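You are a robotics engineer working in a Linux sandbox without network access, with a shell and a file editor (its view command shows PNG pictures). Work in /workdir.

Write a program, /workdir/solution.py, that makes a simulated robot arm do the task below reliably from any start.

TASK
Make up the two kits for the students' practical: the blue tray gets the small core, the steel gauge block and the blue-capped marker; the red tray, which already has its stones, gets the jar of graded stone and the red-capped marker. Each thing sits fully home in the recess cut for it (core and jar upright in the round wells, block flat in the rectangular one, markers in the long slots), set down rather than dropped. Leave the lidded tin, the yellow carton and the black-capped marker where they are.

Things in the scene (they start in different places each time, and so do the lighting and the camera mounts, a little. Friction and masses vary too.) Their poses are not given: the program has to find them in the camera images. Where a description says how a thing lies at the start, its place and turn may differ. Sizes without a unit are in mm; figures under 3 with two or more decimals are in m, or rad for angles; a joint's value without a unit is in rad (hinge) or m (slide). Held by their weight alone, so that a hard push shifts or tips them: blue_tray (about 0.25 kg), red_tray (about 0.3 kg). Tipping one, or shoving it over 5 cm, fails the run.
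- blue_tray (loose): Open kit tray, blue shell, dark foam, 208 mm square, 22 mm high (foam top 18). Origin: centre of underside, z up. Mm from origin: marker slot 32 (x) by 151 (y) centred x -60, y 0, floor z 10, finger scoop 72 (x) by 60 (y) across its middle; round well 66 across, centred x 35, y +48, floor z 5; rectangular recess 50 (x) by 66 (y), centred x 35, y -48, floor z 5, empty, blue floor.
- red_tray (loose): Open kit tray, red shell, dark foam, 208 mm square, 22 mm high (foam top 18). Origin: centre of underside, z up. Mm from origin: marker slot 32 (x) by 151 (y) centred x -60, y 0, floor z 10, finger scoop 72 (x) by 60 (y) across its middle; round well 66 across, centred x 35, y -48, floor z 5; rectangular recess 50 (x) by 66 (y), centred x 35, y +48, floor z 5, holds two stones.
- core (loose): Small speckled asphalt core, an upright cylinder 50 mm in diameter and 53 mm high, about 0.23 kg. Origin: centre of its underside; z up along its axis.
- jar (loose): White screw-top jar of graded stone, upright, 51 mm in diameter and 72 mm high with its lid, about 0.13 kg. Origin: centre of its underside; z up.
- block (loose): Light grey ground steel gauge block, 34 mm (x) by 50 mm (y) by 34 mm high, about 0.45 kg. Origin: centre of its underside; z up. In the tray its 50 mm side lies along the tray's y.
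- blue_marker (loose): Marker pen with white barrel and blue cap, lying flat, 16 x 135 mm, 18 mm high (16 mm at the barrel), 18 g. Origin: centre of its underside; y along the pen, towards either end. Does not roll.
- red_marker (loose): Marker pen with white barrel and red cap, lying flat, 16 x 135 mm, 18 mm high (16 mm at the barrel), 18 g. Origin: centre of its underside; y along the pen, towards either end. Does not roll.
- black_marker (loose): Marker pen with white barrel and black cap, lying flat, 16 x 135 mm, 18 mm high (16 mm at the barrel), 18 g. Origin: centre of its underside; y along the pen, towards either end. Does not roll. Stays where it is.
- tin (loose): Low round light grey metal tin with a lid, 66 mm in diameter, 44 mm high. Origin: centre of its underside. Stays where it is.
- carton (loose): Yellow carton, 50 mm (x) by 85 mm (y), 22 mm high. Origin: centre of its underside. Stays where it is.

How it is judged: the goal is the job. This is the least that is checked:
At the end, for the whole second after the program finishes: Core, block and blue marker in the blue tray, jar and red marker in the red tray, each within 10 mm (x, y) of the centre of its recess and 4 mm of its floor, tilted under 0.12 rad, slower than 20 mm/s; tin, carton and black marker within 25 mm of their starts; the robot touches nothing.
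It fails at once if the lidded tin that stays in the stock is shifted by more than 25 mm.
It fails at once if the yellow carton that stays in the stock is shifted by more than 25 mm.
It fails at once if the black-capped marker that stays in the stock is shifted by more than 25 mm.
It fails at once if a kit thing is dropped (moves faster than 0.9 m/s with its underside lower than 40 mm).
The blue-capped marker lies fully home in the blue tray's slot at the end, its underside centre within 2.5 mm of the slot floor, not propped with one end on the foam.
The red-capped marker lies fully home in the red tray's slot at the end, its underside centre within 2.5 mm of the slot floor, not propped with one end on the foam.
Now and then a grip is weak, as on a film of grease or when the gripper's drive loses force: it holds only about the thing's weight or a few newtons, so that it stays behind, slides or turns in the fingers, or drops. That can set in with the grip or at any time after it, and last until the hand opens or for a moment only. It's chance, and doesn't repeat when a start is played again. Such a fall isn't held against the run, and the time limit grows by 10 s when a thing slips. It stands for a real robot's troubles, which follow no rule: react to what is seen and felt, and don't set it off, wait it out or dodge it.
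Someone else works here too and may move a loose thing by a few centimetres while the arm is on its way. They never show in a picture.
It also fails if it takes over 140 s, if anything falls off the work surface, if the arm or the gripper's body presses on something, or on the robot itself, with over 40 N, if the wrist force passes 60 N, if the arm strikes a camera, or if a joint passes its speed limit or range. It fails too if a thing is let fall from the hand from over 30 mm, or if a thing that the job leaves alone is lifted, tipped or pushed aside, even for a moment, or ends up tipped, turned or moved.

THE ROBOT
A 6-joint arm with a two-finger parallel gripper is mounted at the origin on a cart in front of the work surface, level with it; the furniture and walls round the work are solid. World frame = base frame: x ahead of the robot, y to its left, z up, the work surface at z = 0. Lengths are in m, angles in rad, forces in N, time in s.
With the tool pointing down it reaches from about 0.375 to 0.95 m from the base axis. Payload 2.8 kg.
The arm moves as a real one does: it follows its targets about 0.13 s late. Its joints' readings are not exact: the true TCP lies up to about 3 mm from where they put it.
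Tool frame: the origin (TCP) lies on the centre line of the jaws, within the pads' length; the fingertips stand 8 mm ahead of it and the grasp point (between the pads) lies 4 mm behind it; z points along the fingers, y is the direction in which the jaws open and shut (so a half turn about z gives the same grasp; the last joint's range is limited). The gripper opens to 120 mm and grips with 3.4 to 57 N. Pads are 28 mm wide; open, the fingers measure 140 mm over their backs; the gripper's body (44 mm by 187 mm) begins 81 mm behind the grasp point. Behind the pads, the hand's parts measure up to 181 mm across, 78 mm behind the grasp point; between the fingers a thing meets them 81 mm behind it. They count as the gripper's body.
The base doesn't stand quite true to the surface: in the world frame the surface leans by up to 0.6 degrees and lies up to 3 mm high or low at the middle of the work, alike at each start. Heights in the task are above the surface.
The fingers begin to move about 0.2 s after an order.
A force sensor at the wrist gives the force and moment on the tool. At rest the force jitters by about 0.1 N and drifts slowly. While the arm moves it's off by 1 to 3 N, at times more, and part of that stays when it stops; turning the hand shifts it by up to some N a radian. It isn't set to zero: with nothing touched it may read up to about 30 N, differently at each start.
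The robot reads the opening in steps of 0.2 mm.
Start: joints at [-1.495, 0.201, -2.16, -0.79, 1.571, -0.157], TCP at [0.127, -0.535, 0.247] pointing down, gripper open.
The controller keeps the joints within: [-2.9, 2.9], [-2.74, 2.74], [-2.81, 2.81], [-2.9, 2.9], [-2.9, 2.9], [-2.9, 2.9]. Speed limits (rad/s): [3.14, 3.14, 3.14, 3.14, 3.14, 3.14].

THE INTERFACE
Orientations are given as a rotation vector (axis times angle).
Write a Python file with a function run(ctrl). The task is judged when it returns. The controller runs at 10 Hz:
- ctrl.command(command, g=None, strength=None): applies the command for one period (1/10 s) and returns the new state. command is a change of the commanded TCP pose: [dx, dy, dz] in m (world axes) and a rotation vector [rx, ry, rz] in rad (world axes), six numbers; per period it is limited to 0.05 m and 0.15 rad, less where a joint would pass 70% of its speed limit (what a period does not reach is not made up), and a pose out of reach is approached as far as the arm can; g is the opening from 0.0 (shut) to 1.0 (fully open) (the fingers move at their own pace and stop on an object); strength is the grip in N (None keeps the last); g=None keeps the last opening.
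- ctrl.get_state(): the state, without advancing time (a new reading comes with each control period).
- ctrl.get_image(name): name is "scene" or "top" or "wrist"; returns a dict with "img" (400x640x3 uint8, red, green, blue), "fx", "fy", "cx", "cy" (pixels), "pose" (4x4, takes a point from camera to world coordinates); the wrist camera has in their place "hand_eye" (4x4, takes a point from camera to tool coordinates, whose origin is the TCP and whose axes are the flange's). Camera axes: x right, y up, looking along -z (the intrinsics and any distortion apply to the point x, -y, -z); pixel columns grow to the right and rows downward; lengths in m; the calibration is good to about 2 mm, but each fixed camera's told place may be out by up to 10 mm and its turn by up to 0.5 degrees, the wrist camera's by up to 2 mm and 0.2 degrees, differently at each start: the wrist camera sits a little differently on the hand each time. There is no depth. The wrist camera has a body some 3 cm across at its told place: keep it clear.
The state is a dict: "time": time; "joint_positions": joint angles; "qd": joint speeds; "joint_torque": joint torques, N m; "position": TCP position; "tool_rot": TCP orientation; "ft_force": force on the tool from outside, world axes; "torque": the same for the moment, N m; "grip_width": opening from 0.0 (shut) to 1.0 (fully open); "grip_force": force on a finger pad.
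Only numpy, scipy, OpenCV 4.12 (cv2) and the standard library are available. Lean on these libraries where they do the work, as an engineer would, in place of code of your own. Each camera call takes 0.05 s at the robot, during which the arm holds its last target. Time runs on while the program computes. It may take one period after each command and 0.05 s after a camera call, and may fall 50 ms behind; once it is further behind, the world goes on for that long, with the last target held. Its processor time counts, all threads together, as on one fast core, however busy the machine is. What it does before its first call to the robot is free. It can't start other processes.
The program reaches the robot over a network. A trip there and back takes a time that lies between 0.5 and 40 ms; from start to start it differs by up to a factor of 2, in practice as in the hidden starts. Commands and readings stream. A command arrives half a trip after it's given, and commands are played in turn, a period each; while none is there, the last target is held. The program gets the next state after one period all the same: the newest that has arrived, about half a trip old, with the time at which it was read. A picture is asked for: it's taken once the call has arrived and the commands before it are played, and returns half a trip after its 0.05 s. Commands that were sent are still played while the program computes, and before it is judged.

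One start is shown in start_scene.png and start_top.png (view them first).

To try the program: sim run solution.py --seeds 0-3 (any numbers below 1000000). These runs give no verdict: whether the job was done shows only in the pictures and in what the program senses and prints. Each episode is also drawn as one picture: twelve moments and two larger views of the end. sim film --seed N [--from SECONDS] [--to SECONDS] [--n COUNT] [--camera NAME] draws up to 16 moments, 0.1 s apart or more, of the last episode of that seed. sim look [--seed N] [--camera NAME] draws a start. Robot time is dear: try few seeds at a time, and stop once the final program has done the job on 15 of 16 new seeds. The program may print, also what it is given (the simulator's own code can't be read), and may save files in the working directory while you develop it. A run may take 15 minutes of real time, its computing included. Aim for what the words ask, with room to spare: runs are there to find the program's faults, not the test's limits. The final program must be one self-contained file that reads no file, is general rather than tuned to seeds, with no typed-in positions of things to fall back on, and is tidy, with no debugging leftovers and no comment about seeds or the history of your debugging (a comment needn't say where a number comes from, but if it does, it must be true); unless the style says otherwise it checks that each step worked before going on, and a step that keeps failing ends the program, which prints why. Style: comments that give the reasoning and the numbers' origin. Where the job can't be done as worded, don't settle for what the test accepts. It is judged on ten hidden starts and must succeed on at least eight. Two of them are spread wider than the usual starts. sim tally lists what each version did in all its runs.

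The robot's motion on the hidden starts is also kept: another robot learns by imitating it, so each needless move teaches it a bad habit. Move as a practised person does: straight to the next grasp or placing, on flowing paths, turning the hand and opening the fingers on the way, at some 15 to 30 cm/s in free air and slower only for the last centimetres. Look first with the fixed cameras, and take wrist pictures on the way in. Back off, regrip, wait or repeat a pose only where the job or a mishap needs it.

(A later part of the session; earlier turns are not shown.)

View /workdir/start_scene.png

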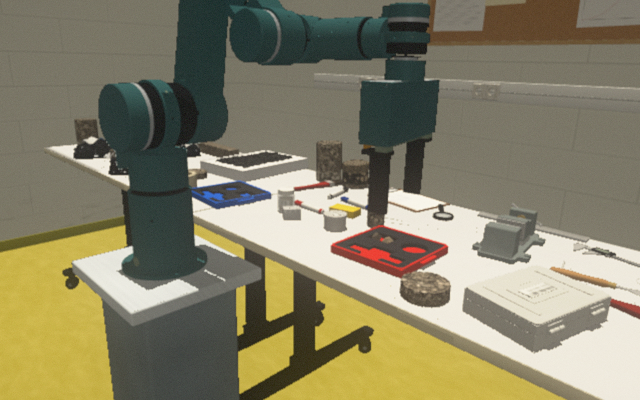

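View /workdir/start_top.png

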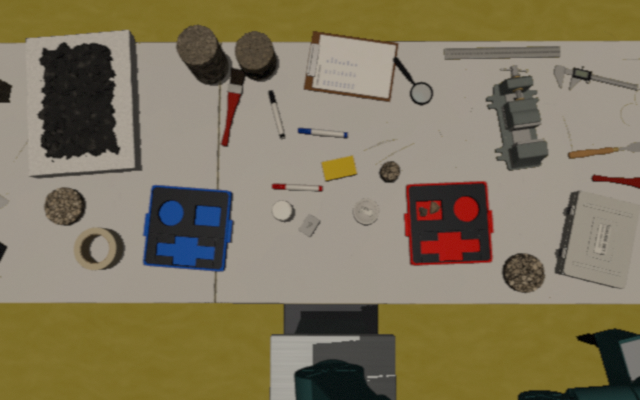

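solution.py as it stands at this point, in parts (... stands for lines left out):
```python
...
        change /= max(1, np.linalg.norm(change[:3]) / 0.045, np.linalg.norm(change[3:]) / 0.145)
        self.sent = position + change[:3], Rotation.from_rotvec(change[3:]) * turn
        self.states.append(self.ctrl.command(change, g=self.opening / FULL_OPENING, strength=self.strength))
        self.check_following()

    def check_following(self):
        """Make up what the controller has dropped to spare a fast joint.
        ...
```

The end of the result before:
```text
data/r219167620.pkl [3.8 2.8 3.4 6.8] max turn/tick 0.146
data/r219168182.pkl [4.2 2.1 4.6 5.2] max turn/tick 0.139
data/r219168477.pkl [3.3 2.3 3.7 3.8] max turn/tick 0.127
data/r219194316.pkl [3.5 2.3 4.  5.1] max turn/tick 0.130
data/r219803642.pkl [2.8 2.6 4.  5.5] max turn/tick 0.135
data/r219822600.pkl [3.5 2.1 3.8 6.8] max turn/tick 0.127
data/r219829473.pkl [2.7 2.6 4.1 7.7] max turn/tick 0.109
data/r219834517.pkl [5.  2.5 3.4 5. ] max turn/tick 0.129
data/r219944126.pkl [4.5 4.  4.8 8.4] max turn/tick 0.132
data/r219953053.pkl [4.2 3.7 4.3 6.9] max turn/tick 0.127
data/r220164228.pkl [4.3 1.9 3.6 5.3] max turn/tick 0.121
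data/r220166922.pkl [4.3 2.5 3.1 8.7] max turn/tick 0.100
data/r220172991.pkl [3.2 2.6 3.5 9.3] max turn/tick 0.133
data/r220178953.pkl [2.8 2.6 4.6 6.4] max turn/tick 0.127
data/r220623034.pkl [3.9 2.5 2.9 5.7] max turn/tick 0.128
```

```bash
cd /workdir && grep -n "check_following" -A28 solution.py | sed -n 1,120p; wc -l solution.py
```

```bash
cd /workdir && cat solution.py | sed -n 1,560p
```

```bash
cd /workdir && cat solution.py | sed -n 560,1130p
```

```text
568:        self.check_following()
569-
570:    def check_following(self):
571-        """Make up what the controller has dropped to spare a fast joint.
572-
573-        Lag alone keeps each coordinate within the range of its last five targets, give or take the arm's sway.
574-        """
575-        if len(self.targets) < 5:
576-            return
577-        measured, recent = self.measured(), np.array(self.targets[-5:])
578-        error = measured - np.clip(measured, recent.min(axis=0), recent.max(axis=0))
579-        error[np.abs(error) < (6 * MM, 6 * MM, 6 * MM, 0.025)] = 0
580-        if error.any():
581-            self.sent = self.sent[0] + error[:3], Rotation.from_euler("z", error[3]) * self.sent[1]
582-            self.targets.clear()    # the correction needs time to show
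583-
584-    def finish(self):
585-        while len(self.plan):
586-            self.step()
587-
588-    def top_view(self):
589-        shot = self.ctrl.get_image("top")
590-        self.states.append(self.ctrl.get_state())
591-        return View(shot, TO_SURFACE @ shot["pose"])
592-
593-    def wrist_view(self):
594-        """A wrist picture with the hand masked out, and the hand's pose when it was taken."""
595-        self.shot = self.ctrl.get_image("wrist")
596-        self.states.append(self.ctrl.get_state())
597-        time = self.state["time"] - EXPOSURE
598-        return self.outlook(time), self.measured(time)
1114 solution.py
```

```text
"""Make up two kits: five things go from the stock into their recesses in two foam trays.

The top camera finds everything at the start. The wrist camera finds each thing, and each tray,
again on the way in, which removes the top camera's error and notices what has been moved.
All work is done in a frame that lies in the table's surface.
"""
import itertools
from dataclasses import dataclass, replace

import cv2
import numpy as np
from scipy import fft
from scipy.optimize import linprog
from scipy.signal.windows import tukey
from scipy.spatial.transform import Rotation, Slerp

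MM = 1e-3
TICK = 0.1

# The surface, from touching it with the fingertips at seven places: z = 0.005 (x - 0.5) - 0.0055 y.
TILT = Rotation.from_rotvec([-0.0055, -0.005, 0])
SURFACE_ORIGIN = np.array([0, 0, -0.0025])

# The arm's first target, as the task gives it (yaw = joint 1 - joint 6). The first readings sag 4 mm below it.
START_POSITION, START_YAW = np.array([0.127, -0.535, 0.247]), -1.338
INNER_REACH = 0.36      # any nearer to the base axis and the elbow meets its limit
MAX_TWIST = 2.2         # hand against arm; the last joint ends at 2.9
TIP = 8 * MM            # fingertips ahead of the TCP
FULL_OPENING = 120 * MM
FINGER = 12 * MM        # 10 mm thick by the task's figures, and 2 to spare
EXPOSURE = 0.05         # a picture shows the start of the camera call, the state after it the end

TRAVEL_SPEED, LIFT_SPEED, DESCENT_SPEED = 0.28, 0.22, 0.18
TURN_SPEED = 1.3        # the controller allows 1.5 rad/s
CREEP = 0.6 * MM        # per tick: contact is stiff (12 N/mm measured) and is felt some 0.2 s late
HOVER = 1.5 * MM        # the descent ends this far above the floor, and creeping does the rest
TOUCH, BUMP = 3.0, 8.0  # N, above the sensor's error when creeping and when moving fast

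RIM, FOAM = 22 * MM, 18 * MM
CLEAR = 10 * MM         # least height over anything; in motion the arm strays 3 mm from its path
ATTEMPTS = 5


@dataclass
class Item:
    tray: str
    recess: tuple       # centre, in the tray's frame
    floor: float
    tips: float         # fingertips above the thing's underside: they must end above the foam or in the scoop
    grip: float         # N: several times the weight, yet it slides before the wrist is overloaded


KIT = {
    "core": Item("blue_tray", (0.035, 0.048), 5 * MM, 22 * MM, 18),
    "block": Item("blue_tray", (0.035, -0.048), 5 * MM, 16 * MM, 24),
    "blue_marker": Item("blue_tray", (-0.060, 0), 10 * MM, 3.5 * MM, 12),
    "jar": Item("red_tray", (0.035, -0.048), 5 * MM, 32 * MM, 15),
    "red_marker": Item("red_tray", (-0.060, 0), 10 * MM, 3.5 * MM, 12),
}
WELL_Y = {"blue_tray": 48, "red_tray": -48}


class Mishap(Exception):
    """A step went wrong; the thing is looked for and tried again."""


class WeakGrip(Mishap):
    """The thing is back where it was, between the open fingers."""

    def __init__(self, width):
        super().__init__("the grip was weak")
        self.width = width


class GiveUp(Exception):
    """The job can't go on."""


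def rot2(a):
    return np.array([[np.cos(a), -np.sin(a)], [np.sin(a), np.cos(a)]])


def wrap(a, period=2 * np.pi):
    return (a + period / 2) % period - period / 2


def ramp(v, lo, hi):
    return np.clip((v - lo) / (hi - lo), 0, 1)


def transform(rotation, position):
    t = np.eye(4)
    t[:3, :3], t[:3, 3] = rotation.as_matrix(), position
    return t


TO_SURFACE = np.linalg.inv(transform(TILT, SURFACE_ORIGIN))

# ---------------------------------------------------------------- what things look like (mm)
# An edge sample is (x, y, z, direction of its outward normal, when it shows). It shows always,
# or only where its normal faces the camera, or only where it is averted.
ALWAYS, FACING, AVERTED = 0, 1, -1


def rectangle(x, y, w, l):
    return np.array([(-w, -l), (w, -l), (w, l), (-w, l)]) / 2 + (x, y)


def polygon(corners, z, shows=ALWAYS, step=5):
    """Edge samples of a counter-clockwise polygon."""
    rows = []
    for a, b in zip(corners, np.roll(corners, -1, axis=0)):
        d = b - a
        n = max(2, round(np.hypot(*d) / step))
        rows += [(*(a + d * (i + 0.5) / n), z, np.arctan2(-d[0], d[1]), shows) for i in range(n)]
    return np.array(rows)


def circle(x, y, r, z, shows=ALWAYS):
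    return np.array([(x + r * np.cos(a), y + r * np.sin(a), z, a, shows) for a in np.arange(48) * np.pi / 24])


def patch(x, y, w, l, z, step=5):
    """Sample points that fill a rectangle."""
    u, v = (np.linspace(-s / 2, s / 2, max(2, round(s / step) + 1)) for s in (w, l))
    return np.array([(x + a, y + b, z) for a in u for b in v])


def disc(x, y, r, z):
    p = patch(0, 0, 2 * r, 2 * r, z)
    return p[np.hypot(p[:, 0], p[:, 1]) <= r] + (x, y, 0)


class Shape:
    """Edges, and patches (look, weight, points) that should have a look or, if negative, lack it."""

    def __init__(self, size, plane, period, edges, patches, accept):
        self.size = np.array(size) * MM
        self.plane = plane * MM     # height of the face that is searched for
        self.period = period        # the turn after which it looks the same; 0 if it is round
        self.edges = np.vstack(edges) * (MM, MM, MM, 1, 1)
        self.patches = [(look, weight, points[:, :3] * MM) for look, weight, points in patches]
        self.accept = accept        # least score of a true sighting in full view
        self.radius = np.hypot(*self.size[:2]) / 2 if period else self.size[0] / 2
        self.is_tray = self.radius > 0.1
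        self.least_seen = 0.22 if self.is_tray else 0.5   # a tray has edges to spare


def cylinder_shape(d, h, patches, accept, lip=ALWAYS):
    edges = [circle(0, 0, d / 2, h, lip), circle(0, 0, d / 2, 0, FACING)]
    return Shape((d, d, h), h, 0, edges, patches, accept)


def box_shape(w, l, h, patches, accept):
    edges = [polygon(rectangle(0, 0, w, l), h, step=3), polygon(rectangle(0, 0, w, l), 0, FACING, 6)]
    return Shape((w, l, h), h, np.pi, edges, patches, accept)


def marker_shape(colour):
    # Measured in wrist pictures: the cap starts at y = 31, and a band of its colour lies from -55.5 to -64.5.
    def over(y, normal):    # a border that runs over the round barrel
        return [(x, y, 8 + np.sqrt(64 - x * x), normal, ALWAYS) for x in (-4.5, -3, -1.5, 0, 1.5, 3, 4.5)]

    flanks = [(8 * side, y, 8, (side < 0) * np.pi, ALWAYS) for side in (-1, 1) for y in range(-64, 61, 3)]
    tip = [(x, 67.5, 9, np.pi / 2, ALWAYS) for x in (-3, -1.5, 0, 1.5, 3)]
    edges = [flanks, tip, over(31, -np.pi / 2), over(-55.5, np.pi / 2), over(-64.5, -np.pi / 2)]
    patches = [(colour, 0.4, patch(0, 48, 8, 26, 15)), (colour, 0.3, patch(0, -60, 8, 4, 15)),
               (colour, -0.3, polygon(rectangle(0, 0, 32, 149), 10, step=12)),
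               (colour, -0.2, patch(0, -12, 6, 78, 15)), ("pale", 0.25, patch(0, -12, 6, 78, 15))]
    return Shape((16, 135, 18), 10, 2 * np.pi, edges, patches, 1.25)


def tray_shape(colour, well_y):
    cross = np.array([(-96, -30), (-76, -30), (-76, -75.5), (-44, -75.5), (-44, -30), (-24, -30),
                      (-24, 30), (-44, 30), (-44, 75.5), (-76, 75.5), (-76, 30), (-96, 30)])
    recess, shell = rectangle(35, -well_y, 50, 66), rectangle(0, 0, 207, 207)
    # Of a recess the camera sees the near lip and the foot of the far wall.
    edges = [polygon(cross, 18, FACING), polygon(cross, 10, AVERTED),
             polygon(recess, 18, FACING), polygon(recess, 5, AVERTED),
             circle(35, well_y, 33, 18, FACING), circle(35, well_y, 33, 5, AVERTED),
             polygon(shell, 22, AVERTED, 10), polygon(shell, 0, FACING, 10)]
    floors = np.vstack([patch(-60, 0, 16, 135, 14, 8), patch(-60, 0, 56, 44, 14, 12),
                        disc(35, well_y, 24, 12)[::3], patch(35, -well_y, 34, 50, 12, 12)])
    foam = np.vstack([patch(84, 0, 16, 180, 18, 12), patch(-11, 0, 10, 180, 18, 12), patch(35, 0, 50, 10, 18, 12)])
    return Shape((208, 208, 22), 16, 2 * np.pi, edges, [(colour, 0.5, floors), ("dark", 0.5, foam)], 0.9)


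# From the plainest to the faintest: each one found is ruled out for those after it.
SHAPES = {
    "blue_tray": tray_shape("blue", WELL_Y["blue_tray"]),
    "red_tray": tray_shape("red", WELL_Y["red_tray"]),
    "blue_marker": marker_shape("blue"),
    "red_marker": marker_shape("red"),
    "carton": box_shape(50, 85, 22, [("yellow", 0.5, patch(0, 0, 40, 75, 22)),
                                     ("yellow", -0.3, polygon(rectangle(0, 0, 74, 109), 11))], 1.15),
    # The core's rim is chipped, so it looks 1 mm smaller than it is.
    "core": cylinder_shape(49, 52, [("speckled", 0.4, disc(0, 0, 15, 45)), ("white", -0.4, disc(0, 0, 18, 45)),
                                    ("speckled", -0.2, circle(0, 0, 44, 26))], 0.85, lip=AVERTED),
    "black_marker": marker_shape("dark"),
    "block": box_shape(34, 50, 34, [("white", 0.2, patch(0, 0, 26, 42, 34)),
                                    ("spot", 0.15, patch(0, 0, 3, 6, 34, 3))], 0.66),
    # The pale ring tells the jar from the black-rimmed magnifier.
    "jar": cylinder_shape(51, 72, [("plain", 0.15, disc(0, 0, 17, 72)), ("white", 0.25, disc(0, 0, 20, 72)),
                                   ("pale", 0.1, circle(0, 0, 28, 72))], 0.62),
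    "tin": cylinder_shape(66, 44, [("pale", 0.3, disc(0, 0, 27, 44)), ("plain", -0.2, disc(0, 0, 11, 44))], 0.6),
}
# Looks that go by brightness. They help the top camera, but the wrist camera looks into the hand's shadow.
NEED_LIGHT = ("pale", "white")


@dataclass
class Thing:
    """A shape at a place."""
    shape: Shape
    xy: np.ndarray
    yaw: float
    z: float = 0.0      # of its underside
    score: float = 0.0
    outline: float = 0.0    # the part of the score that comes from its edges, 1 at best
    seen: float = 1.0   # share of its edges that were in view

    @property
    def top(self):
        return self.z + self.shape.size[2]

    @property
    def quality(self):
        """Score against the least that a true sighting gets with that much of it in view."""
        return self.score / (self.shape.accept * (0.3 + 0.7 * max(self.seen, self.shape.least_seen)))

    def to_world(self, local):
        return self.xy + np.asarray(local) @ rot2(self.yaw).T

    def to_local(self, points):
        return (np.asarray(points) - self.xy) @ rot2(self.yaw)

    def footprint(self, margin=0.0):
        w, l = (self.shape.size[:2] + 2 * margin) / MM
        rim = np.vstack([rectangle(0, 0, w, l), polygon(rectangle(0, 0, w, l), 0, step=15)[:, :2]]) \
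            if self.shape.period else circle(0, 0, w / 2, 0)[::3, :2]
        return self.to_world(rim * MM)

    def prism(self, margin=3 * MM):
        return np.array([(*p, z) for p in self.footprint(margin) for z in (self.z, self.top)])

    def distance(self, points):
        """Distance of points from the footprint, negative inside."""
        local = self.to_local(points)
        if not self.shape.period:
            return np.linalg.norm(local, axis=-1) - self.shape.radius
        d = np.abs(local) - self.shape.size[:2] / 2
        return np.linalg.norm(np.maximum(d, 0), axis=-1) + np.minimum(d.max(axis=-1), 0)


# ---------------------------------------------------------------- finding shapes in pictures
class View:
    """A picture and where it was taken from."""

    def __init__(self, shot, pose):
        self.img, self.eye, self.close_up = shot["img"], pose[:3, 3], "hand_eye" in shot
        lens = np.array([[shot["fx"], 0, shot["cx"]], [0, shot["fy"], shot["cy"]], [0, 0, 1]])
        self.matrix = lens @ np.diag([1, -1, -1]) @ np.linalg.inv(pose)[:3]
        self.valid = np.full(self.img.shape[:2], 255, np.uint8)
        # The table is the largest bright area, so it gives the colour and strength of the light.
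        pixels = self.img[::8, ::8].reshape(-1, 3)
        level = pixels.min(axis=1)
        self.white = np.median(pixels[level >= np.percentile(level, 75)], axis=0).astype(np.float32)

    def project(self, points):
        h = np.asarray(points) @ self.matrix[:, :3].T + self.matrix[:, 3]
        return h[..., :2] / h[..., 2:]

    def hide(self, points):
        """Ignore the part of the picture that a convex body covers."""
        cv2.fillConvexPoly(self.valid, cv2.convexHull(self.project(points).astype(np.int32)), 0)

    def share(self, thing):
        """How much of a thing's top is in plain view."""
        top = np.array([(*p, thing.top) for p in thing.footprint()])
        u, v = self.project(top).astype(np.float32).T[:, None]
        return cv2.remap(self.valid, u, v, cv2.INTER_NEAREST).mean() / 255


class Chart:
    """Part of a picture redrawn to scale on a level plane (columns along x, rows along y)."""

    def __init__(self, view, centre, half, z):
        self.eye, self.z, self.close_up = view.eye, z, view.close_up
        self.res = 1 * MM if view.close_up else 2 * MM      # about the size of the picture's own pixels
        self.origin = np.asarray(centre) - half
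        size = tuple(4 * np.ceil(np.ones(2) * half / self.res / 2).astype(int))
        to_world = np.array([[self.res, 0, self.origin[0]], [0, self.res, self.origin[1]], [0, 0, z], [0, 0, 1]])
        warp, flags = view.matrix @ to_world, cv2.INTER_LINEAR | cv2.WARP_INVERSE_MAP
        img = cv2.warpPerspective(view.img, warp, size, flags=flags, borderMode=cv2.BORDER_REPLICATE)
        valid = cv2.warpPerspective(view.valid, warp, size, flags=flags)
        self.valid = cv2.erode(valid, np.ones((3, 3))) / np.float32(255)
        # Logarithms make contrast the same in light and shade; the 8 keeps noise in the blacks down.
        self.log = cv2.log((img.astype(np.float32) + 8) / (view.white + 8))
        smooth = cv2.GaussianBlur(self.log, (0, 0), 0.6)
        gx, gy = cv2.Scharr(smooth, -1, 1, 0, scale=1 / 32), cv2.Scharr(smooth, -1, 0, 1, scale=1 / 32)
        mean = np.full((1, 3), 1 / 3, np.float32)
        self.tensor = [cv2.transform(a * b, mean) for a, b in ((gx, gx), (gy, gy), (gx, gy))]
        # Edge direction as a doubled angle (either polarity counts), scaled by the strongest edge close
        # by: grey-on-grey outlines then weigh about as much as shadows' borders. 0.006 is above the noise.
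        xx, yy, xy = (cv2.GaussianBlur(t, (3, 3), 0.55) for t in self.tensor)
        scale = self.valid / (cv2.dilate(xx + yy, np.ones((3, 3))) + 0.006 ** 2)
        self.maps = {"cos": (xx - yy) * scale, "sin": 2 * xy * scale}

    def map(self, look):
        """How far each pixel has a look: 1 yes, -1 no, 0 out of view. The ramps are on log ratios to the table."""
        if look not in self.maps:
            r, g, b = cv2.split(self.log)
            high, low = np.maximum(np.maximum(r, g), b), np.minimum(np.minimum(r, g), b)
            if look == "red":
                m = ramp(r - np.maximum(g, b), 0.2, 0.45)
            elif look == "blue":
                m = ramp(b - r, 0.15, 0.4)
            elif look == "yellow":
                m = ramp(np.minimum(r, g) - b, 0.3, 0.6)
            elif look == "dark":
                m = ramp(high, -0.15, -0.65) * ramp(high - low, 0.6, 0.35)
            elif look == "pale":
                m = ramp(low, -0.9, -0.4) * ramp(high - low, 0.6, 0.35)
            elif look == "white":   # no darker than the table round it, be that in light or shade
                level = np.clip(150 + 100 * g, 0, 255).astype(np.uint8)
                m = ramp(g - (cv2.medianBlur(level, int(50 * MM / self.res) * 2 + 1) - 150.0) / 100, -0.4, 0.05)
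            elif look == "plain":
                m = ramp(np.sqrt(self.tensor[0] + self.tensor[1]), 0.025, 0.005)
            elif look == "spot":    # darker than what is round it: the block's engraving
                m = ramp(self.blur(g, 4 * MM) - self.blur(g, 1.5 * MM), 0.005, 0.03)
            else:                   # speckled: strong gradients in all directions
                xx, yy, xy = (self.blur(t, 3 * MM) for t in self.tensor)
                weakest = (xx + yy) / 2 - np.hypot((xx - yy) / 2, xy)
                m = ramp(np.sqrt(np.maximum(weakest, 0)), 0.01, 0.035)
            self.maps[look] = ((2 * m - 1) * self.valid).astype(np.float32)
        return self.maps[look]

    def patches(self, shape):
        return [p for p in shape.patches if not (self.close_up and p[0] in NEED_LIGHT)]

    def blur(self, image, sigma):
        return cv2.GaussianBlur(image, (0, 0), sigma / self.res)

    def pixels(self, x, y, z):
        """Where points in space appear on the chart."""
        k = (self.eye[2] - self.z) / (self.eye[2] - z)
        return [((self.eye[i] + k * (w - self.eye[i]) - self.origin[i]) / self.res).astype(np.float32)
                for i, w in enumerate((x, y))]

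    def sample(self, image, points, poses, z):
        """Values at a shape's points, for each of several poses (x, y, yaw)."""
        c, s = np.cos(poses[:, 2:]), np.sin(poses[:, 2:])
        u, v = self.pixels(poses[:, :1] + c * points[:, 0] - s * points[:, 1],
                           poses[:, 1:2] + s * points[:, 0] + c * points[:, 1], z + points[:, 2])
        return cv2.remap(image, u, v, cv2.INTER_LINEAR)

    def blank(self, thing):
        """Ignore a thing that has been found, so that its edges can't pass for another's."""
        hull = cv2.convexHull(np.rint(np.column_stack(self.pixels(*thing.prism().T))).astype(np.int32))
        for image in (self.valid, *self.maps.values()):
            cv2.fillConvexPoly(image, hull, 0)

    def candidates(self, shape, z, yaws, allowed, count):
        """Likely poses of a shape, by correlating a flat template of it at a coarse scale."""
        shrink = 4 if shape.is_tray else 2
        zoom = (self.eye[2] - z - shape.plane) / (self.eye[2] - self.z)
        looks = ["cos", "sin"] + sorted({p[0] for p in self.patches(shape)})
        maps = np.array([cv2.resize(self.map(k), None, fx=1 / shrink, fy=1 / shrink, interpolation=cv2.INTER_AREA)
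                         for k in looks])
        size = [fft.next_fast_len(n, real=True) for n in maps.shape[1:]]
        spectra = fft.rfft2(maps, size)
        edges = shape.edges[np.abs(shape.edges[:, 2] - shape.plane) < 15 * MM]
        scores = np.empty((len(yaws), *size), np.float32)
        for i, yaw in enumerate(yaws):
            kernel = np.zeros((len(looks), *size), np.float32)
            double = 2 * (edges[:, 3] + yaw)
            for look, weight, points in [("cos", 1.5 * np.cos(double), edges), ("sin", 1.5 * np.sin(double), edges),
                                         *self.patches(shape)]:
                u, v = np.rint(points[:, :2] @ rot2(yaw).T / (self.res * shrink * zoom)).astype(int).T
                np.add.at(kernel[looks.index(look)], (-v, -u), weight / len(points))
            scores[i] = fft.irfft2((spectra * fft.rfft2(kernel)).sum(axis=0), size)
        best = scores.max(axis=0)
        v, u = np.nonzero((best >= cv2.dilate(best, np.ones((3, 3)))) & (best > 0))
        on_chart = self.origin + ((np.c_[u, v] + 0.5) * shrink - 0.5) * self.res
        xy = self.eye[:2] + zoom * (on_chart - self.eye[:2])
        keep = np.nonzero(allowed(xy))[0]
        keep = keep[np.argsort(-best[v[keep], u[keep]])[:count]]
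        return [(*xy[i], yaws[np.argmax(scores[:, v[i], u[i]])]) for i in keep]

    def fit(self, shape, pose, z, steps=(1.2, 0.6, 0.2)):
        """Climb from a pose to the best match of the whole shape, seen in perspective."""
        pose, e = np.array(pose, float), shape.edges
        eye = (self.eye[:2] - pose[:2]) @ rot2(pose[2])
        e = e[e[:, 4] * ((eye[0] - e[:, 0]) * np.cos(e[:, 3]) + (eye[1] - e[:, 1]) * np.sin(e[:, 3])) >= 0]
        away = np.hypot(*eye)
        if not shape.period and away > shape.radius:
            # A cylinder's flanks, with about one sample for each 3 mm that they measure on the chart.
            n = int(away * shape.size[2] / (self.eye[2] - z) / (3 * MM))
            flanks = np.arctan2(eye[1], eye[0]) + np.array([-1, 1]) * np.arccos(shape.radius / away)
            e = np.vstack([e, *[(shape.radius * np.cos(a), shape.radius * np.sin(a), h, a, ALWAYS)
                                for a in flanks for h in np.linspace(0, shape.size[2], n + 2)[1:-1]]])
        octant = np.rint(e[:, 3] / (np.pi / 4)) % 8
        sides = (octant[:, None] == np.unique(octant)).astype(float)
        counts = sides.sum(axis=0)
        turns = np.arange(-2, 3) / shape.radius if shape.period else [0]
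        grid = np.array(list(itertools.product(range(-2, 3), range(-2, 3), turns))) * self.res
        for step in steps:
            poses = pose + step * grid
            double = 2 * (e[:, 3] + poses[:, 2:])
            match = (self.sample(self.maps["cos"], e, poses, z) * np.cos(double)
                     + self.sample(self.maps["sin"], e, poses, z) * np.sin(double))
            # The root favours an outline that shows all round over one that is strong on a few sides.
            outline = np.average(np.sqrt(np.maximum(match @ sides / counts, 0) + 0.01), axis=1, weights=np.sqrt(counts))
            score, hidden = outline.copy(), 0
            for look, weight, points in self.patches(shape):
                score += weight * self.sample(self.map(look), points, poses, z).mean(axis=1)
                hidden += abs(weight) * (1 - self.sample(self.valid, points, poses, z).mean(axis=1))
            # Hidden patches get the benefit of the doubt here, or the fit would creep out from behind a finger.
            best = np.argmax(score + 0.9 * hidden)
            pose = poses[best]
        seen = self.sample(self.valid, e, pose[None], z).mean()
        return Thing(shape, pose[:2], pose[2], z, score[best], outline[best], seen)

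    def search(self, shape, allowed, z=0.0, yaw=None, count=4):
        """Fits of a shape at the allowed places, and near the given yaw if there is one."""
        if not shape.period:
            yaws = [0.0]
        elif yaw is None:
            yaws = np.arange(0, shape.period, np.pi / 18)
        else:
            yaws = yaw + np.arange(-4, 5) * 0.12
        return [self.fit(shape, pose, z) for pose in self.candidates(shape, z, yaws, allowed, count)]


def vacant(xy, shape, others):
    """Which places leave room for a shape among other things (to within their errors)."""
    free = np.ones(len(xy), bool)
    for other in others:
        free &= other.distance(xy) > shape.size[0] / 2 - 8 * MM
    return free


def survey(view):
    """Everything in the top camera's picture."""
    things = {}
    chart = Chart(view, (0.52, 0), np.array([0.32, 0.62]), 0.02)   # the table within the arm's reach
    trays = [name for name in SHAPES if name in WELL_Y]
    for name in trays:
        things[name] = max(chart.search(SHAPES[name], lambda xy: xy[:, 0] > 0, count=3), key=lambda t: t.score)
        if things[name].quality < 1:
            raise GiveUp(f"the {name} is not to be seen")
    middle = np.mean([things[name].xy for name in trays], axis=0)
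    chart = Chart(view, (0.54, middle[1]), np.array([0.32, 0.38]), 0.03)
    for name, shape in SHAPES.items():
        if name not in trays:
            # The stock lies between the trays; look-alikes (a magnifier, a brush) lie further out.
            found = chart.search(shape, lambda xy: vacant(xy, shape, things.values()), count=8)
            things[name] = max(found, key=lambda t: t.score - max(0, np.linalg.norm(t.xy - middle) - 0.25))
        chart.blank(things[name])
    return things


# ---------------------------------------------------------------- the arm
def stroke(length, speed, rise=0.45):
    """Shares of a move, one for each tick: the speed rises smoothly, holds, and falls again."""
    length = abs(length)
    duration = length / speed + rise if length > speed * rise else 2 * np.sqrt(length * rise / speed)
    n = max(2, int(np.ceil(duration / TICK)))
    window = tukey(2 * n + 1, min(1, 2 * rise / (n * TICK)))[1::2]
    return window / window.sum()


def overlay(plan, change, shares, delay=0):
    """A plan (one change of pose for each tick) with a further move laid over it."""
    total = np.zeros((max(len(plan), delay + len(shares)), 4))
    total[:len(plan)] = plan
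    total[delay:delay + len(shares)] += np.outer(shares, change)
    return total


def reachable(poses):
    """Poses (x, y, z, yaw) bowed outward where they would come too near the base."""
    poses = np.array(poses)
    poses[..., :2] *= np.maximum(1, INNER_REACH / np.linalg.norm(poses[..., :2], axis=-1, keepdims=True))
    return poses


def pointing_down(yaw):
    return Rotation.from_euler("xz", [np.pi, yaw])


def finger_points(opening):
    """Outline of both fingertips, seen from above, in the hand's frame."""
    return np.array([(x, side * (opening / 2 + y)) for side in (-1, 1)
                     for x in (-14 * MM, 0, 14 * MM) for y in (0, FINGER)])


def placed(points, poses):
    """Points of the hand's frame in the table's, for each pose."""
    poses = np.atleast_2d(poses)
    z = (points[:, 0] + 1j * points[:, 1]) * np.exp(1j * poses[:, 3:]) + poses[:, :1] + 1j * poses[:, 1:2]
    return np.stack([z.real, z.imag], axis=-1)


class Arm:
    """Plays planned moves. A pose is (x, y, z, yaw) of the fingertips' middle, the hand pointing down."""

    def __init__(self, ctrl):
        self.ctrl = ctrl
        self.sent = START_POSITION, pointing_down(START_YAW)    # the controller's target, in the world frame
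        self.pose = np.r_[TILT.inv().apply(START_POSITION - SURFACE_ORIGIN) - (0, 0, TIP), START_YAW]
        self.plan, self.targets = np.zeros((0, 4)), []
        self.opening, self.strength = FULL_OPENING, None
        self.shot = ctrl.get_image("wrist")     # kept for its calibration
        self.states = [ctrl.get_state()]

    @property
    def state(self):
        return self.states[-1]

    @property
    def width(self):
        return self.state["grip_width"] * FULL_OPENING

    @property
    def end(self):
        return self.pose + self.plan.sum(axis=0)

    def tool(self, time=None):
        """The measured tool frame, now or at a time just past."""
        a, b = self.states[-2:]
        u = 1.0 if time is None or b["time"] <= a["time"] else np.interp(time, [a["time"], b["time"]], [0, 1])
        turn = Slerp([0, 1], Rotation.from_rotvec([a["tool_rot"], b["tool_rot"]]))(u)
        return TO_SURFACE @ transform(turn, (1 - u) * a["position"] + u * b["position"])

    def measured(self, time=None):
        t = self.tool(time)
        return np.r_[t[:3, 3] + TIP * t[:3, 2], self.pose[3] + wrap(np.arctan2(t[1, 0], t[0, 0]) - self.pose[3])]

    def lift_force(self, count=1):
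        return np.median([s["ft_force"][2] for s in self.states[-count:]])

    def move(self, change, shares, delay=0):
        self.plan = overlay(self.plan, change, shares, delay)

    def rise_to(self, z):
        self.move((0, 0, z - self.end[2], 0), stroke(z - self.end[2], LIFT_SPEED))

    def halt(self):
        self.plan = self.plan[:0]

    def yield_to_contact(self):
        """Stop, and take back the part of the descent that the arm has not yet made."""
        self.halt()
        self.pose[2] = max(self.pose[2], self.measured()[2] + 0.3 * MM)

    def step(self):
        self.pose, self.plan = self.pose + self.plan[:1].sum(axis=0), self.plan[1:]
        self.targets.append(reachable(self.pose))
        x, y, z, yaw = self.targets[-1]
```

```text
        x, y, z, yaw = self.targets[-1]
        position, turn = self.sent
        change = np.r_[TILT.apply([x, y, z + TIP]) + SURFACE_ORIGIN - position,
                       (TILT * pointing_down(yaw) * turn.inv()).as_rotvec()]
        # The controller drops what exceeds 0.05 m or 0.15 rad, so such a rest is kept for the next tick.
        change /= max(1, np.linalg.norm(change[:3]) / 0.045, np.linalg.norm(change[3:]) / 0.145)
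        self.sent = position + change[:3], Rotation.from_rotvec(change[3:]) * turn
        self.states.append(self.ctrl.command(change, g=self.opening / FULL_OPENING, strength=self.strength))
        self.check_following()

    def check_following(self):
        """Make up what the controller has dropped to spare a fast joint.

        Lag alone keeps each coordinate within the range of its last five targets, give or take the arm's sway.
        """
        if len(self.targets) < 5:
            return
        measured, recent = self.measured(), np.array(self.targets[-5:])
        error = measured - np.clip(measured, recent.min(axis=0), recent.max(axis=0))
        error[np.abs(error) < (6 * MM, 6 * MM, 6 * MM, 0.025)] = 0
        if error.any():
            self.sent = self.sent[0] + error[:3], Rotation.from_euler("z", error[3]) * self.sent[1]
            self.targets.clear()    # the correction needs time to show

    def finish(self):
        while len(self.plan):
            self.step()

    def top_view(self):
        shot = self.ctrl.get_image("top")
        self.states.append(self.ctrl.get_state())
        return View(shot, TO_SURFACE @ shot["pose"])

    def wrist_view(self):
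        """A wrist picture with the hand masked out, and the hand's pose when it was taken."""
        self.shot = self.ctrl.get_image("wrist")
        self.states.append(self.ctrl.get_state())
        time = self.state["time"] - EXPOSURE
        return self.outlook(time), self.measured(time)

    def outlook(self, time=None):
        """The wrist camera's field of view; without a time it only tells what a picture would show."""
        tool = self.tool(time)
        view = View(self.shot, tool @ self.shot["hand_eye"])
        inner = self.width / 2 - 1 * MM
        boxes = [((-0.03, 0.02), (-0.1, 0.1), (-0.1, -0.089))]      # body
        for side in (-1, 1):                                        # fingers and their carriages
            boxes += [((-0.014, 0.014), side * (inner + np.array([0, 0.013])), (-0.085, TIP)),
                      ((-0.02, 0.02), side * (inner + np.array([0, 0.04])), (-0.1, -0.081))]
        for box in boxes:
            view.hide(np.array(list(itertools.product(*box))) @ tool[:3, :3].T + tool[:3, 3])
        return view


# ---------------------------------------------------------------- the job
@dataclass
class Hold:
    name: str
    thing: Thing    # in the hand's frame: z is its underside against the fingertips
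    width: float
    sag: float = 0.0    # its apparent drop when just gripped: the zero for measuring a slide
    slid: float = 0.0   # how far it has been seen to slide since


class Job:
    def __init__(self, ctrl):
        self.arm = Arm(ctrl)
        self.things = survey(self.arm.top_view())
        self.hold = None
        self.rough = {name: t.xy for name, t in self.things.items()}    # known from the top camera only
        self.top_errors = []

    def run(self):
        todo = list(KIT)
        while todo:
            name = self.next_of(todo)
            self.move_home(name)
            todo.remove(name)
            print(f"{self.arm.state['time']:5.1f} s  {name} is home")
        self.arm.rise_to(0.11)
        self.arm.finish()

    def move_home(self, name):
        """Pick and place one thing; after a mishap, go on from wherever it has left things."""
        mishap = None
        for _ in range(ATTEMPTS):
            try:
                if self.hold:
                    self.find_tray_again()
                elif isinstance(mishap, WeakGrip):
                    self.grip(name, mishap.width)
                else:
                    if mishap:
                        self.find_again(name)
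                        if self.is_home(name):
                            return
                    self.grip(name, self.reach_for(name))
                self.place(name)
                return
            except Mishap as trouble:
                mishap = trouble
                print(f"{self.arm.state['time']:5.1f} s  {name}: {mishap}")
        raise GiveUp(f"{ATTEMPTS} attempts with the {name} failed, the last because {mishap}")

    # ---- what is where
    def others(self, name):
        """The things on the table besides this one."""
        return [t for n, t in self.things.items() if n != name and not (self.hold and n == self.hold.name)]

    def home(self, name):
        """A kit thing as it should end up."""
        item = KIT[name]
        tray = self.things[item.tray]
        return Thing(SHAPES[name], tray.to_world(item.recess), tray.yaw, item.floor)

    def is_home(self, name):
        """Whether it stands well inside its recess, which is 8 mm wider than it all round."""
        thing = self.things[name]
        # In wrist pictures the outlines of standing things scored 0.59 and more, of toppled ones 0.48 and less.
        return thing.outline > 0.53 and self.home(name).distance(thing.footprint()).max() < 6.5 * MM

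    def ground(self, points):
        """Height of the table or a tray under points."""
        height = np.zeros(np.shape(points)[:-1])
        for name, well_y in WELL_Y.items():
            x, y = np.moveaxis(self.things[name].to_local(points) / MM, -1, 0)
            edge = np.maximum(abs(x), abs(y))
            slot = ((abs(x + 60) < 16) & (abs(y) < 75.5)) | ((abs(x + 60) < 36) & (abs(y) < 30))
            deep = (np.hypot(x - 35, y - well_y) < 33) | ((abs(x - 35) < 25) & (abs(y + well_y) < 33))
            height += np.select([deep, slot, edge < 100, edge < 104], [5 * MM, 10 * MM, FOAM, RIM])
        return height

    def resting_height(self, thing):
        """Of the middle of a thing's underside: on the lowest plane that clears the ground under it."""
        points = np.vstack([thing.footprint(-2 * MM), thing.footprint(-7 * MM)])
        rows = np.c_[np.ones(len(points)), points - thing.xy]
        return round(linprog([1, 0, 0], -rows, -self.ground(points), bounds=(None, None)).x[0], 4)

    def locate(self, view, name, reach=0.06, is_target=True):
        """Look for a thing near where it should be, and note it if it is there."""
        old = self.things[name]
        shape = old.shape
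        chart = Chart(view, old.xy, reach + shape.radius + 0.015, old.z + shape.plane)
        rivals = [] if shape.is_tray else [t for t in self.others(name) if not t.shape.is_tray and t.z == 0]

        def moved(xy):
            return np.linalg.norm(xy - old.xy, axis=-1)

        if shape.is_tray:
            for thing in self.others(name):
                if thing.z > 0:
                    chart.blank(thing)
        found = chart.search(shape, lambda xy: (moved(xy) < reach) & vacant(xy, shape, rivals), old.z, old.yaw,
                             1 if shape.is_tray else 3)
        found.append(chart.fit(shape, (*old.xy, old.yaw), old.z))
        # To send the hand somewhere else takes a good view; for an obstacle, any news is better than none.
        found = [t for t in found if t.quality > 1
                 and t.seen > shape.least_seen * (1.4 if is_target and moved(t.xy) > 0.01 else 1)]
        if not found:
            return False
        new = self.things[name] = max(found, key=lambda t: t.score - 2 * moved(t.xy))
        for inside, item in KIT.items():    # what is in a tray goes with it
            thing = self.things[inside]
            if item.tray == name and thing.z > 0:
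                self.things[inside] = replace(thing, xy=new.to_world(old.to_local(thing.xy)),
                                              yaw=thing.yaw + new.yaw - old.yaw)
        if name in self.rough:
            self.top_errors.append(new.xy - self.rough.pop(name))
        return True

    def look_round(self, view, target):
        """Find a target, its neighbours, and whatever else the wrist camera sees for the first time."""
        seen = self.locate(view, target)
        for name, thing in list(self.things.items()):
            if name == target or thing.z > 0:
                continue
            near, share = 0 < thing.distance(self.things[target].xy) < 0.085, view.share(thing)
            if (near and share > 0.4) or (name in self.rough and share > 0.9):
                self.locate(view, name, 0.045, is_target=False)
        # The top camera's error is much the same for all things. The median ignores one that was moved;
        # where two disagree, no error at all casts the deciding vote.
        if len(self.top_errors) >= 2:
            error = np.median([*self.top_errors, (0, 0)][:max(3, len(self.top_errors))], axis=0)
            for name, xy in self.rough.items():
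                self.things[name] = replace(self.things[name], xy=xy + error)
        return seen

    # ---- choosing
    def twists(self, yaws, xy):
        """Those of some yaws, give or take whole turns, that the last joint can hold at a place."""
        bearing = np.arctan2(xy[1], xy[0])
        yaws = bearing + wrap(np.asarray(yaws) - bearing)
        return yaws[np.abs(yaws - bearing) <= MAX_TWIST]

    def place_yaw(self, name, yaw, turn_in_hand):
        """The yaw nearest to the given one that lines a held thing up with its recess."""
        home = self.home(name)
        yaws = home.yaw - turn_in_hand + np.array([0, np.pi]) if home.shape.period else yaw + np.arange(63) * 0.1
        return min(self.twists(yaws, home.xy), key=lambda y: abs(y - yaw))

    def grasp(self, name, yaw):
        """(pose, width, opening, clearance) of the grasp with room for the fingers and least turning from a yaw."""
        thing = self.things[name]
        if not thing.shape.period:
            yaws = yaw + np.arange(24) * np.pi / 12
        elif name == "block":
            yaws = thing.yaw + np.arange(4) * np.pi / 2
        else:
            yaws = thing.yaw + np.array([0.5, 1.5]) * np.pi
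        tips = thing.z + KIT[name].tips
        near = [t for t in self.others(name) if t.top > tips - 4 * MM and 0 < t.distance(thing.xy) < 0.1]
        options = []
        for y in self.twists(yaws, thing.xy):
            pose = np.r_[thing.xy, tips, y]
            width = thing.shape.size[int(abs(wrap(y - thing.yaw, np.pi)) < np.pi / 4)]
            # The gap between thing and finger is 11 mm where there is room, else shared with the neighbour.
            for gap in np.arange(11, 3, -1) * MM:
                fingers = placed(finger_points(width + 2 * gap), pose)[0]
                clearance = min([t.distance(fingers).min() for t in near], default=1.0)
                if clearance >= gap - 3 * MM:
                    break
            pose[2] = max(tips, self.ground(fingers).max() + 2.5 * MM)
            turning = abs(y - yaw) + abs(self.place_yaw(name, y, thing.yaw - y) - y)
            # In radians of turning. Room beyond 15 mm still counts a little, as a neighbour may have been moved.
            crowding = (max(0, 15 * MM - clearance) + 11 * MM - gap + pose[2] - tips) / (4 * MM)
            crowding += max(0, 35 * MM - clearance) / (30 * MM)
            cost = turning + crowding + 0.2 * abs(y - np.arctan2(thing.xy[1], thing.xy[0]))
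            options.append((cost, (pose, width, width + 2 * gap, clearance)))
        return min(options, key=lambda o: o[0])[1]

    def next_of(self, todo):
        """The first thing of the shortest round; a hemmed-in thing waits until its neighbours are gone."""
        roomy = [n for n in todo if self.grasp(n, self.arm.end[3])[3] > 8 * MM] or todo
        homes = {n: self.home(n).xy for n in todo}

        def length(order):
            starts = [self.arm.end[:2]] + [homes[n] for n in order]
            return sum(np.linalg.norm(self.things[n].xy - s) for n, s in zip(order, starts))

        return min((o for o in itertools.permutations(todo) if o[0] in roomy), key=length)[0]

    # ---- moving
    def step(self):
        """One tick, with an eye on the grip."""
        arm, hold = self.arm, self.hold
        arm.step()
        if not hold:
            return
        source = self.things[hold.name]
        if arm.width < hold.width - 4 * MM:
            self.things[hold.name], self.hold = replace(source, xy=arm.measured()[:2]), None
            raise Mishap("it slipped out of the fingers")
        if arm.state["grip_force"] < KIT[hold.name].grip / 2 and self.just_lifted():
            self.put_back()

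    def just_lifted(self):
        """Whether the held thing is still rising straight above its old place."""
        hand, source = self.held_at(self.arm.pose), self.things[self.hold.name]
        return np.linalg.norm(hand.xy - source.xy) < 5 * MM and np.any(self.arm.plan[:, 2] > 0)

    def put_back(self):
        """The grip is weak before the journey has begun: put the thing back rather than lose it on the way."""
        arm, hold = self.arm, self.hold
        arm.halt()
        back = self.things[hold.name].z - hold.thing.z - arm.pose[2]
        arm.move((0, 0, back, 0), stroke(back, 0.1, 0.2))
        arm.finish()
        self.let_go()
        raise WeakGrip(hold.width)

    def let_go(self):
        """Open by 7 mm a side, which the finger scoop has room for."""
        arm, width = self.arm, self.hold.width
        self.hold, arm.opening = None, width + 14 * MM
        for _ in range(10):
            arm.step()
            if arm.width > width + 2 * MM:
                break

    def route(self, goal, opening, gate):
        """Plan the way to a goal; returns the descent, which is kept apart until it is due.

        Rising, crossing and descending overlap as far as the things on the way allow.
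        """
        arm = self.arm
        points, hang, left_behind = np.vstack([finger_points(opening), finger_points(arm.width)]), 0.0, 0.0
        if self.hold:
            points, hang = np.vstack([points, self.hold.thing.footprint()]), -self.hold.thing.z
            left_behind = self.things[self.hold.name].top   # should it stay behind, the fingers mustn't drag it over
        obstacles = self.others(None)

        def needed(path, margin):
            """Height of the fingertips at which the hand and its load would graze things within a margin."""
            where = placed(points, path)
            tops = [np.where(t.distance(where).min(axis=1) < margin, t.top, 0) for t in obstacles]
            return np.maximum(np.max(tops, axis=0), RIM) + hang

        def is_clear(plan):
            """Only straight above the start and the goal may the path be low."""
            path = reachable(arm.pose + np.cumsum(plan, axis=0))
            where = placed(points, path)
            in_shaft = [np.linalg.norm(where - placed(points, end), axis=-1).max(axis=1) < 3 * MM
                        for end in (reachable(arm.pose), reachable(goal))]
            above = path[:, 2] >= np.maximum(needed(path, 12 * MM) + CLEAR, left_behind)
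            return np.all(above | in_shaft[1] | (in_shaft[0] & (path[:, 2] >= arm.pose[2] - 1e-6)))

        across = (goal - arm.end) * (1, 1, 0, 1)
        shares = max(stroke(np.hypot(*across[:2]), TRAVEL_SPEED), stroke(across[3], TURN_SPEED, 0.35), key=len)
        # Just over the tallest thing near the way (or moved into it), so that a thing that slips has not far to fall.
        tallest = needed(reachable(np.linspace(arm.pose, goal, 40)), 50 * MM).max()
        if arm.end[2] < tallest + CLEAR:
            arm.rise_to(tallest + 25 * MM + (5 * MM if self.hold else 0))
        delay = next((d for d in range(len(arm.plan)) if is_clear(overlay(arm.plan, across, shares, d))),
                     len(arm.plan))
        arm.move(across, shares, delay)
        down = (0, 0, goal[2] - arm.end[2], 0)
        shares = stroke(down[2], DESCENT_SPEED)
        # The hand is to be over the goal by the time it sinks through the gate.
        before_gate = np.sum(arm.end[2] + down[2] * np.cumsum(shares) >= gate)
        delay = next((d for d in range(max(0, len(arm.plan) - before_gate), len(arm.plan))
                      if is_clear(overlay(arm.plan, down, shares, d))), len(arm.plan))
        return overlay(np.zeros((0, 4)), down, shares, delay)

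    def open_to(self, opening):
        """Set the fingers as soon as they can move without meeting anything."""
        arm = self.arm
        sweep = placed(np.vstack([finger_points(w) for w in np.linspace(arm.width, opening, 4)]), arm.pose)[0]
        if all(t.top < arm.pose[2] or t.distance(sweep).min() > 4 * MM for t in self.others(None)):
            arm.opening = opening

    def approach(self, target, aim, look):
        """Head for aim(), which gives a pose and an opening, and leave the last of the descent planned.

        look() takes a picture and says if the target was in it. One is taken on the way, and one at
        the gate: the last moment before the hand, or what it holds, is low enough to hit the target.
        """
        arm = self.arm
        goal, opening = aim()

        def gate():
            return self.things[target].top + CLEAR - (self.hold.thing.z if self.hold else 0)

        # Each picture makes the arm falter, so a tray whose place is well known gets only the one at the gate.
        glanced = self.hold and target not in self.rough
        descent, misses, looks = self.route(goal, opening, gate()), 0, 0
        while looks < 6:
            thing = self.things[target]
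            sinking = descent[:1, 2].sum() + arm.plan[:1, 2].sum()
            at_gate = not len(descent) or (sinking < 0 and arm.pose[2] + sinking < gate())
            # The first picture is worth taking with the target hidden: other things show the top camera's error.
            glance = (not glanced and 0.04 < np.linalg.norm((goal - arm.pose)[:2]) < 0.10
                      and (not self.top_errors or arm.outlook().share(thing) > (0.4 if thing.shape.is_tray else 0.9)))
            if at_gate or glance:
                glanced, seen, looks = True, look(), looks + 1
                new, opening = aim()
                shift = np.linalg.norm((new - goal)[:3]) + 0.05 * abs(new[3] - goal[3])
                misses += at_gate and not seen
                if misses == 2:
                    arm.halt()
                    raise Mishap(f"the wrist camera doesn't find the {target}")
                if at_gate and not seen:    # let the arm catch up, for a better view
                    descent = np.vstack([np.zeros((len(arm.plan) + 2, 4)), self.route(new, opening, gate())])
                elif shift < (7 * MM if at_gate else 20 * MM):      # small enough to make up on the move
                    arm.move(new - goal, stroke(shift, 0.1, 0.25))
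                else:
                    descent = self.route(new, opening, gate())
                goal = new
                if at_gate and seen and shift < 15 * MM:            # a longer shift is checked by another picture
                    arm.move((0, 0, 1, 0), descent[:, 2])
                    if not self.hold:
                        arm.opening = opening
                    return goal
            if not self.hold:
                self.open_to(opening)
            arm.move(descent[:1].sum(axis=0), [1])
            descent = descent[1:]
            self.step()
        arm.halt()
        raise Mishap(f"the {target} doesn't stay put")

    # ---- picking
    def reach_for(self, name):
        """Bring the fingers round a thing; returns its width between them."""
        arm, item = self.arm, KIT[name]
        yaw, width = arm.end[3], None

        def aim():
            nonlocal yaw, width
            pose, width, opening, _ = self.grasp(name, yaw)
            yaw = pose[3]
            return pose, opening

        self.approach(name, aim, lambda: self.look_round(arm.wrist_view()[0], name))
        free = arm.lift_force(5)
        while len(arm.plan):
            if len(arm.plan) == 1:      # the fingers start 0.2 s after the order: as the arm arrives
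                arm.opening, arm.strength = 0.0, item.grip
            arm.step()
            if arm.lift_force() - free > BUMP:
                arm.yield_to_contact()
                raise Mishap("the fingers met something on the way down")
        return width

    def grip(self, name, width):
        """Close the fingers and check that they stop at the thing's width."""
        arm, item = self.arm, KIT[name]
        arm.opening, arm.strength = 0.0, item.grip
        for tick in range(12):
            before = arm.width
            arm.step()
            stopped = tick > 2 and before - arm.width < 0.5 * MM
            if stopped or (abs(arm.width - width) < 2 * MM and arm.state["grip_force"] > item.grip / 2):
                break
        if abs(arm.width - width) > 4 * MM:
            raise Mishap(f"the fingers closed to {arm.width / MM:.0f} mm, not {width / MM:.0f}")
        self.note_hold(name)

    def note_hold(self, name):
        """See how the thing sits in the fingers. The tray is found with the same camera, so its error cancels."""
        view, hand = self.arm.wrist_view()
        thing = self.things[name]
        # Closing has centred the thing between the fingers and squared it up.
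        along = (thing.xy - hand[:2]) @ rot2(hand[3])[:, 0]
        turn = np.rint((thing.yaw - hand[3]) / (np.pi / 2)) * np.pi / 2
        expected = replace(thing, xy=hand[:2] + along * rot2(hand[3])[:, 0], yaw=hand[3] + turn)
        chart = Chart(view, expected.xy, thing.shape.radius + 0.04, thing.z + thing.shape.plane)
        seen = chart.fit(thing.shape, (*expected.xy, expected.yaw), thing.z)
        # The fingers hide the flanks of a round thing, so this picture counts no more than the one before.
        xy = expected.xy + (seen.xy - expected.xy) * (seen.quality > 1) * (1 if thing.shape.period else 0.5)
        in_hand = replace(seen, xy=(xy - hand[:2]) @ rot2(hand[3]), yaw=turn, z=thing.z - hand[2])
        self.hold = Hold(name, in_hand, self.arm.width)
        self.hold.sag = self.sag(view, hand) or 0.0

    # ---- placing
    def held_at(self, hand):
        held = self.hold.thing
        return replace(held, xy=hand[:2] + rot2(hand[3]) @ held.xy, yaw=hand[3] + held.yaw, z=hand[2] + held.z)

    def sag(self, view, hand):
        """How far below its noted height the held thing appears; None if it can't be made out."""
        held = self.held_at(hand)
        if held.top - hand[2] < 16 * MM:    # a marker falls out before it has slid far enough to matter
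            return None
        chart = Chart(view, held.xy, held.shape.radius + 0.05, held.z + held.shape.plane)
        drops = np.arange(-3 * MM, held.top - hand[2] - 4 * MM, 1.5 * MM)
        best = max((chart.fit(held.shape, (*held.xy, held.yaw), held.z - d, steps=(0.4,)) for d in drops),
                   key=lambda t: t.score)
        return held.z - best.z if best.quality > 1 else None

    def note_slide(self, view, hand):
        """See how far a weak grip has let the thing slide down, so that it still lands gently."""
        sag = self.sag(view, hand)
        if sag is not None and sag - self.hold.sag > 2 * MM:
            self.hold.slid += sag - self.hold.sag
            self.hold.thing.z -= sag - self.hold.sag

    def look_at_tray(self, reach=0.06):
        view, hand = self.arm.wrist_view()
        self.note_slide(view, hand)
        view.hide(self.held_at(hand).prism())
        return self.locate(view, KIT[self.hold.name].tray, reach)

    def place(self, name):
        yaw = self.arm.end[3]

        def aim():
            nonlocal yaw
            home, held = self.home(name), self.hold.thing
            yaw = self.place_yaw(name, yaw, held.yaw)
            return np.r_[home.xy - rot2(yaw) @ held.xy, home.z - held.z + HOVER, yaw], self.hold.width

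        goal = self.approach(KIT[name].tray, aim, self.look_at_tray)
        self.set_down(goal[2] - HOVER)
        self.release(name)

    def set_down(self, floor):
        """Finish the descent and creep on until the wrist feels the floor, expected at a height."""
        arm = self.arm
        free = arm.lift_force(7)
        # A weak grip gives way unfelt, so the creep ends 2 mm past where the floor must have been met.
        arm.move((0, 0, -CREEP, 0), np.ones(int((HOVER + min(self.hold.slid, 4 * MM) + 2 * MM) / CREEP) + 1),
                 max(0, len(arm.plan) - 2))
        while len(arm.plan):
            self.step()
            slow = arm.measured()[2] < floor + 3 * MM
            if arm.lift_force() - free > (TOUCH if slow else BUMP):
                arm.yield_to_contact()
                break

    def release(self, name):
        """Open the fingers and check in a picture that the thing sits in its recess."""
        arm = self.arm
        left = self.held_at(arm.measured())
        self.let_go()
        view, _ = arm.wrist_view()
        chart = Chart(view, left.xy, left.shape.radius + 0.04, KIT[name].floor + left.shape.plane)
        self.things[name] = chart.fit(left.shape, (*left.xy, left.yaw), KIT[name].floor)
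        if not self.is_home(name):
            raise Mishap("it doesn't stand fully in its recess")

    # ---- after a mishap
    def find_tray_again(self):
        """Rise with the thing in hand until all of its tray is in view."""
        self.arm.rise_to(0.15)
        while len(self.arm.plan):
            self.step()
        if not self.look_at_tray(0.15):
            raise Mishap("its tray is not to be seen")

    def find_again(self, name):
        """Look for a thing all round the place where it was last, from higher up, and then over the stock."""
        arm, last = self.arm, self.things[name]
        arm.halt()
        middle = np.mean([self.things[tray].xy for tray in WELL_Y], axis=0) + (0.05, 0)
        for xy, height in ((arm.pose[:2], 0.10), (arm.pose[:2], 0.20), (middle, 0.27)):
            arm.rise_to(max(height, arm.end[2]))
            across = np.r_[xy - arm.end[:2], 0, 0]
            arm.move(across, stroke(np.linalg.norm(across), TRAVEL_SPEED))
            for _ in range(max(len(arm.plan) + 1, 5)):     # the fingers need 0.5 s to clear the view
                self.open_to(last.shape.size[0] + 50 * MM)
                arm.step()
            view, _ = arm.wrist_view()
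            for other, thing in list(self.things.items()):      # a falling thing may have struck them
                if other != name and thing.z == 0 and view.share(thing) > 0.5:
                    self.locate(view, other, 0.04, is_target=False)
            found = self.search_all(view, name, xy, 0.06 + 0.6 * height)
            if found:
                self.things[name] = found
                self.rough.pop(name, None)
                return
        raise GiveUp(f"the {name} is not to be seen standing anywhere; it may have fallen over")

    def search_all(self, view, name, centre, reach):
        """The best sighting of a thing at any yaw, on the table, on a tray or in a recess."""
        shape = SHAPES[name]
        rivals = [t for n, t in self.things.items() if n != name and n not in self.rough and not t.shape.is_tray]
        found = []
        for z in (0, 12 * MM):
            chart = Chart(view, centre, reach + shape.radius, z + shape.plane)
            for t in chart.search(shape, lambda xy: ((self.ground(xy) > 0) == (z > 0)) & vacant(xy, shape, rivals), z):
                # Its height depends on what it lies on, and its apparent place on its height.
                for _ in range(2):
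                    height = self.resting_height(t)
                    xy = t.xy + (view.eye[:2] - t.xy) * (height - t.z) / (view.eye[2] - t.z - shape.plane)
                    t = chart.fit(shape, (*xy, t.yaw), height)
                found.append(t)
        return max((t for t in found if t.quality > 1 and t.seen > 0.7), key=lambda t: t.score, default=None)


def run(ctrl):
    cv2.setNumThreads(1)    # the time of all threads counts, so more of them gain nothing
    try:
        Job(ctrl).run()
    except GiveUp as why:
        print(f"Stopped: {why}")
```

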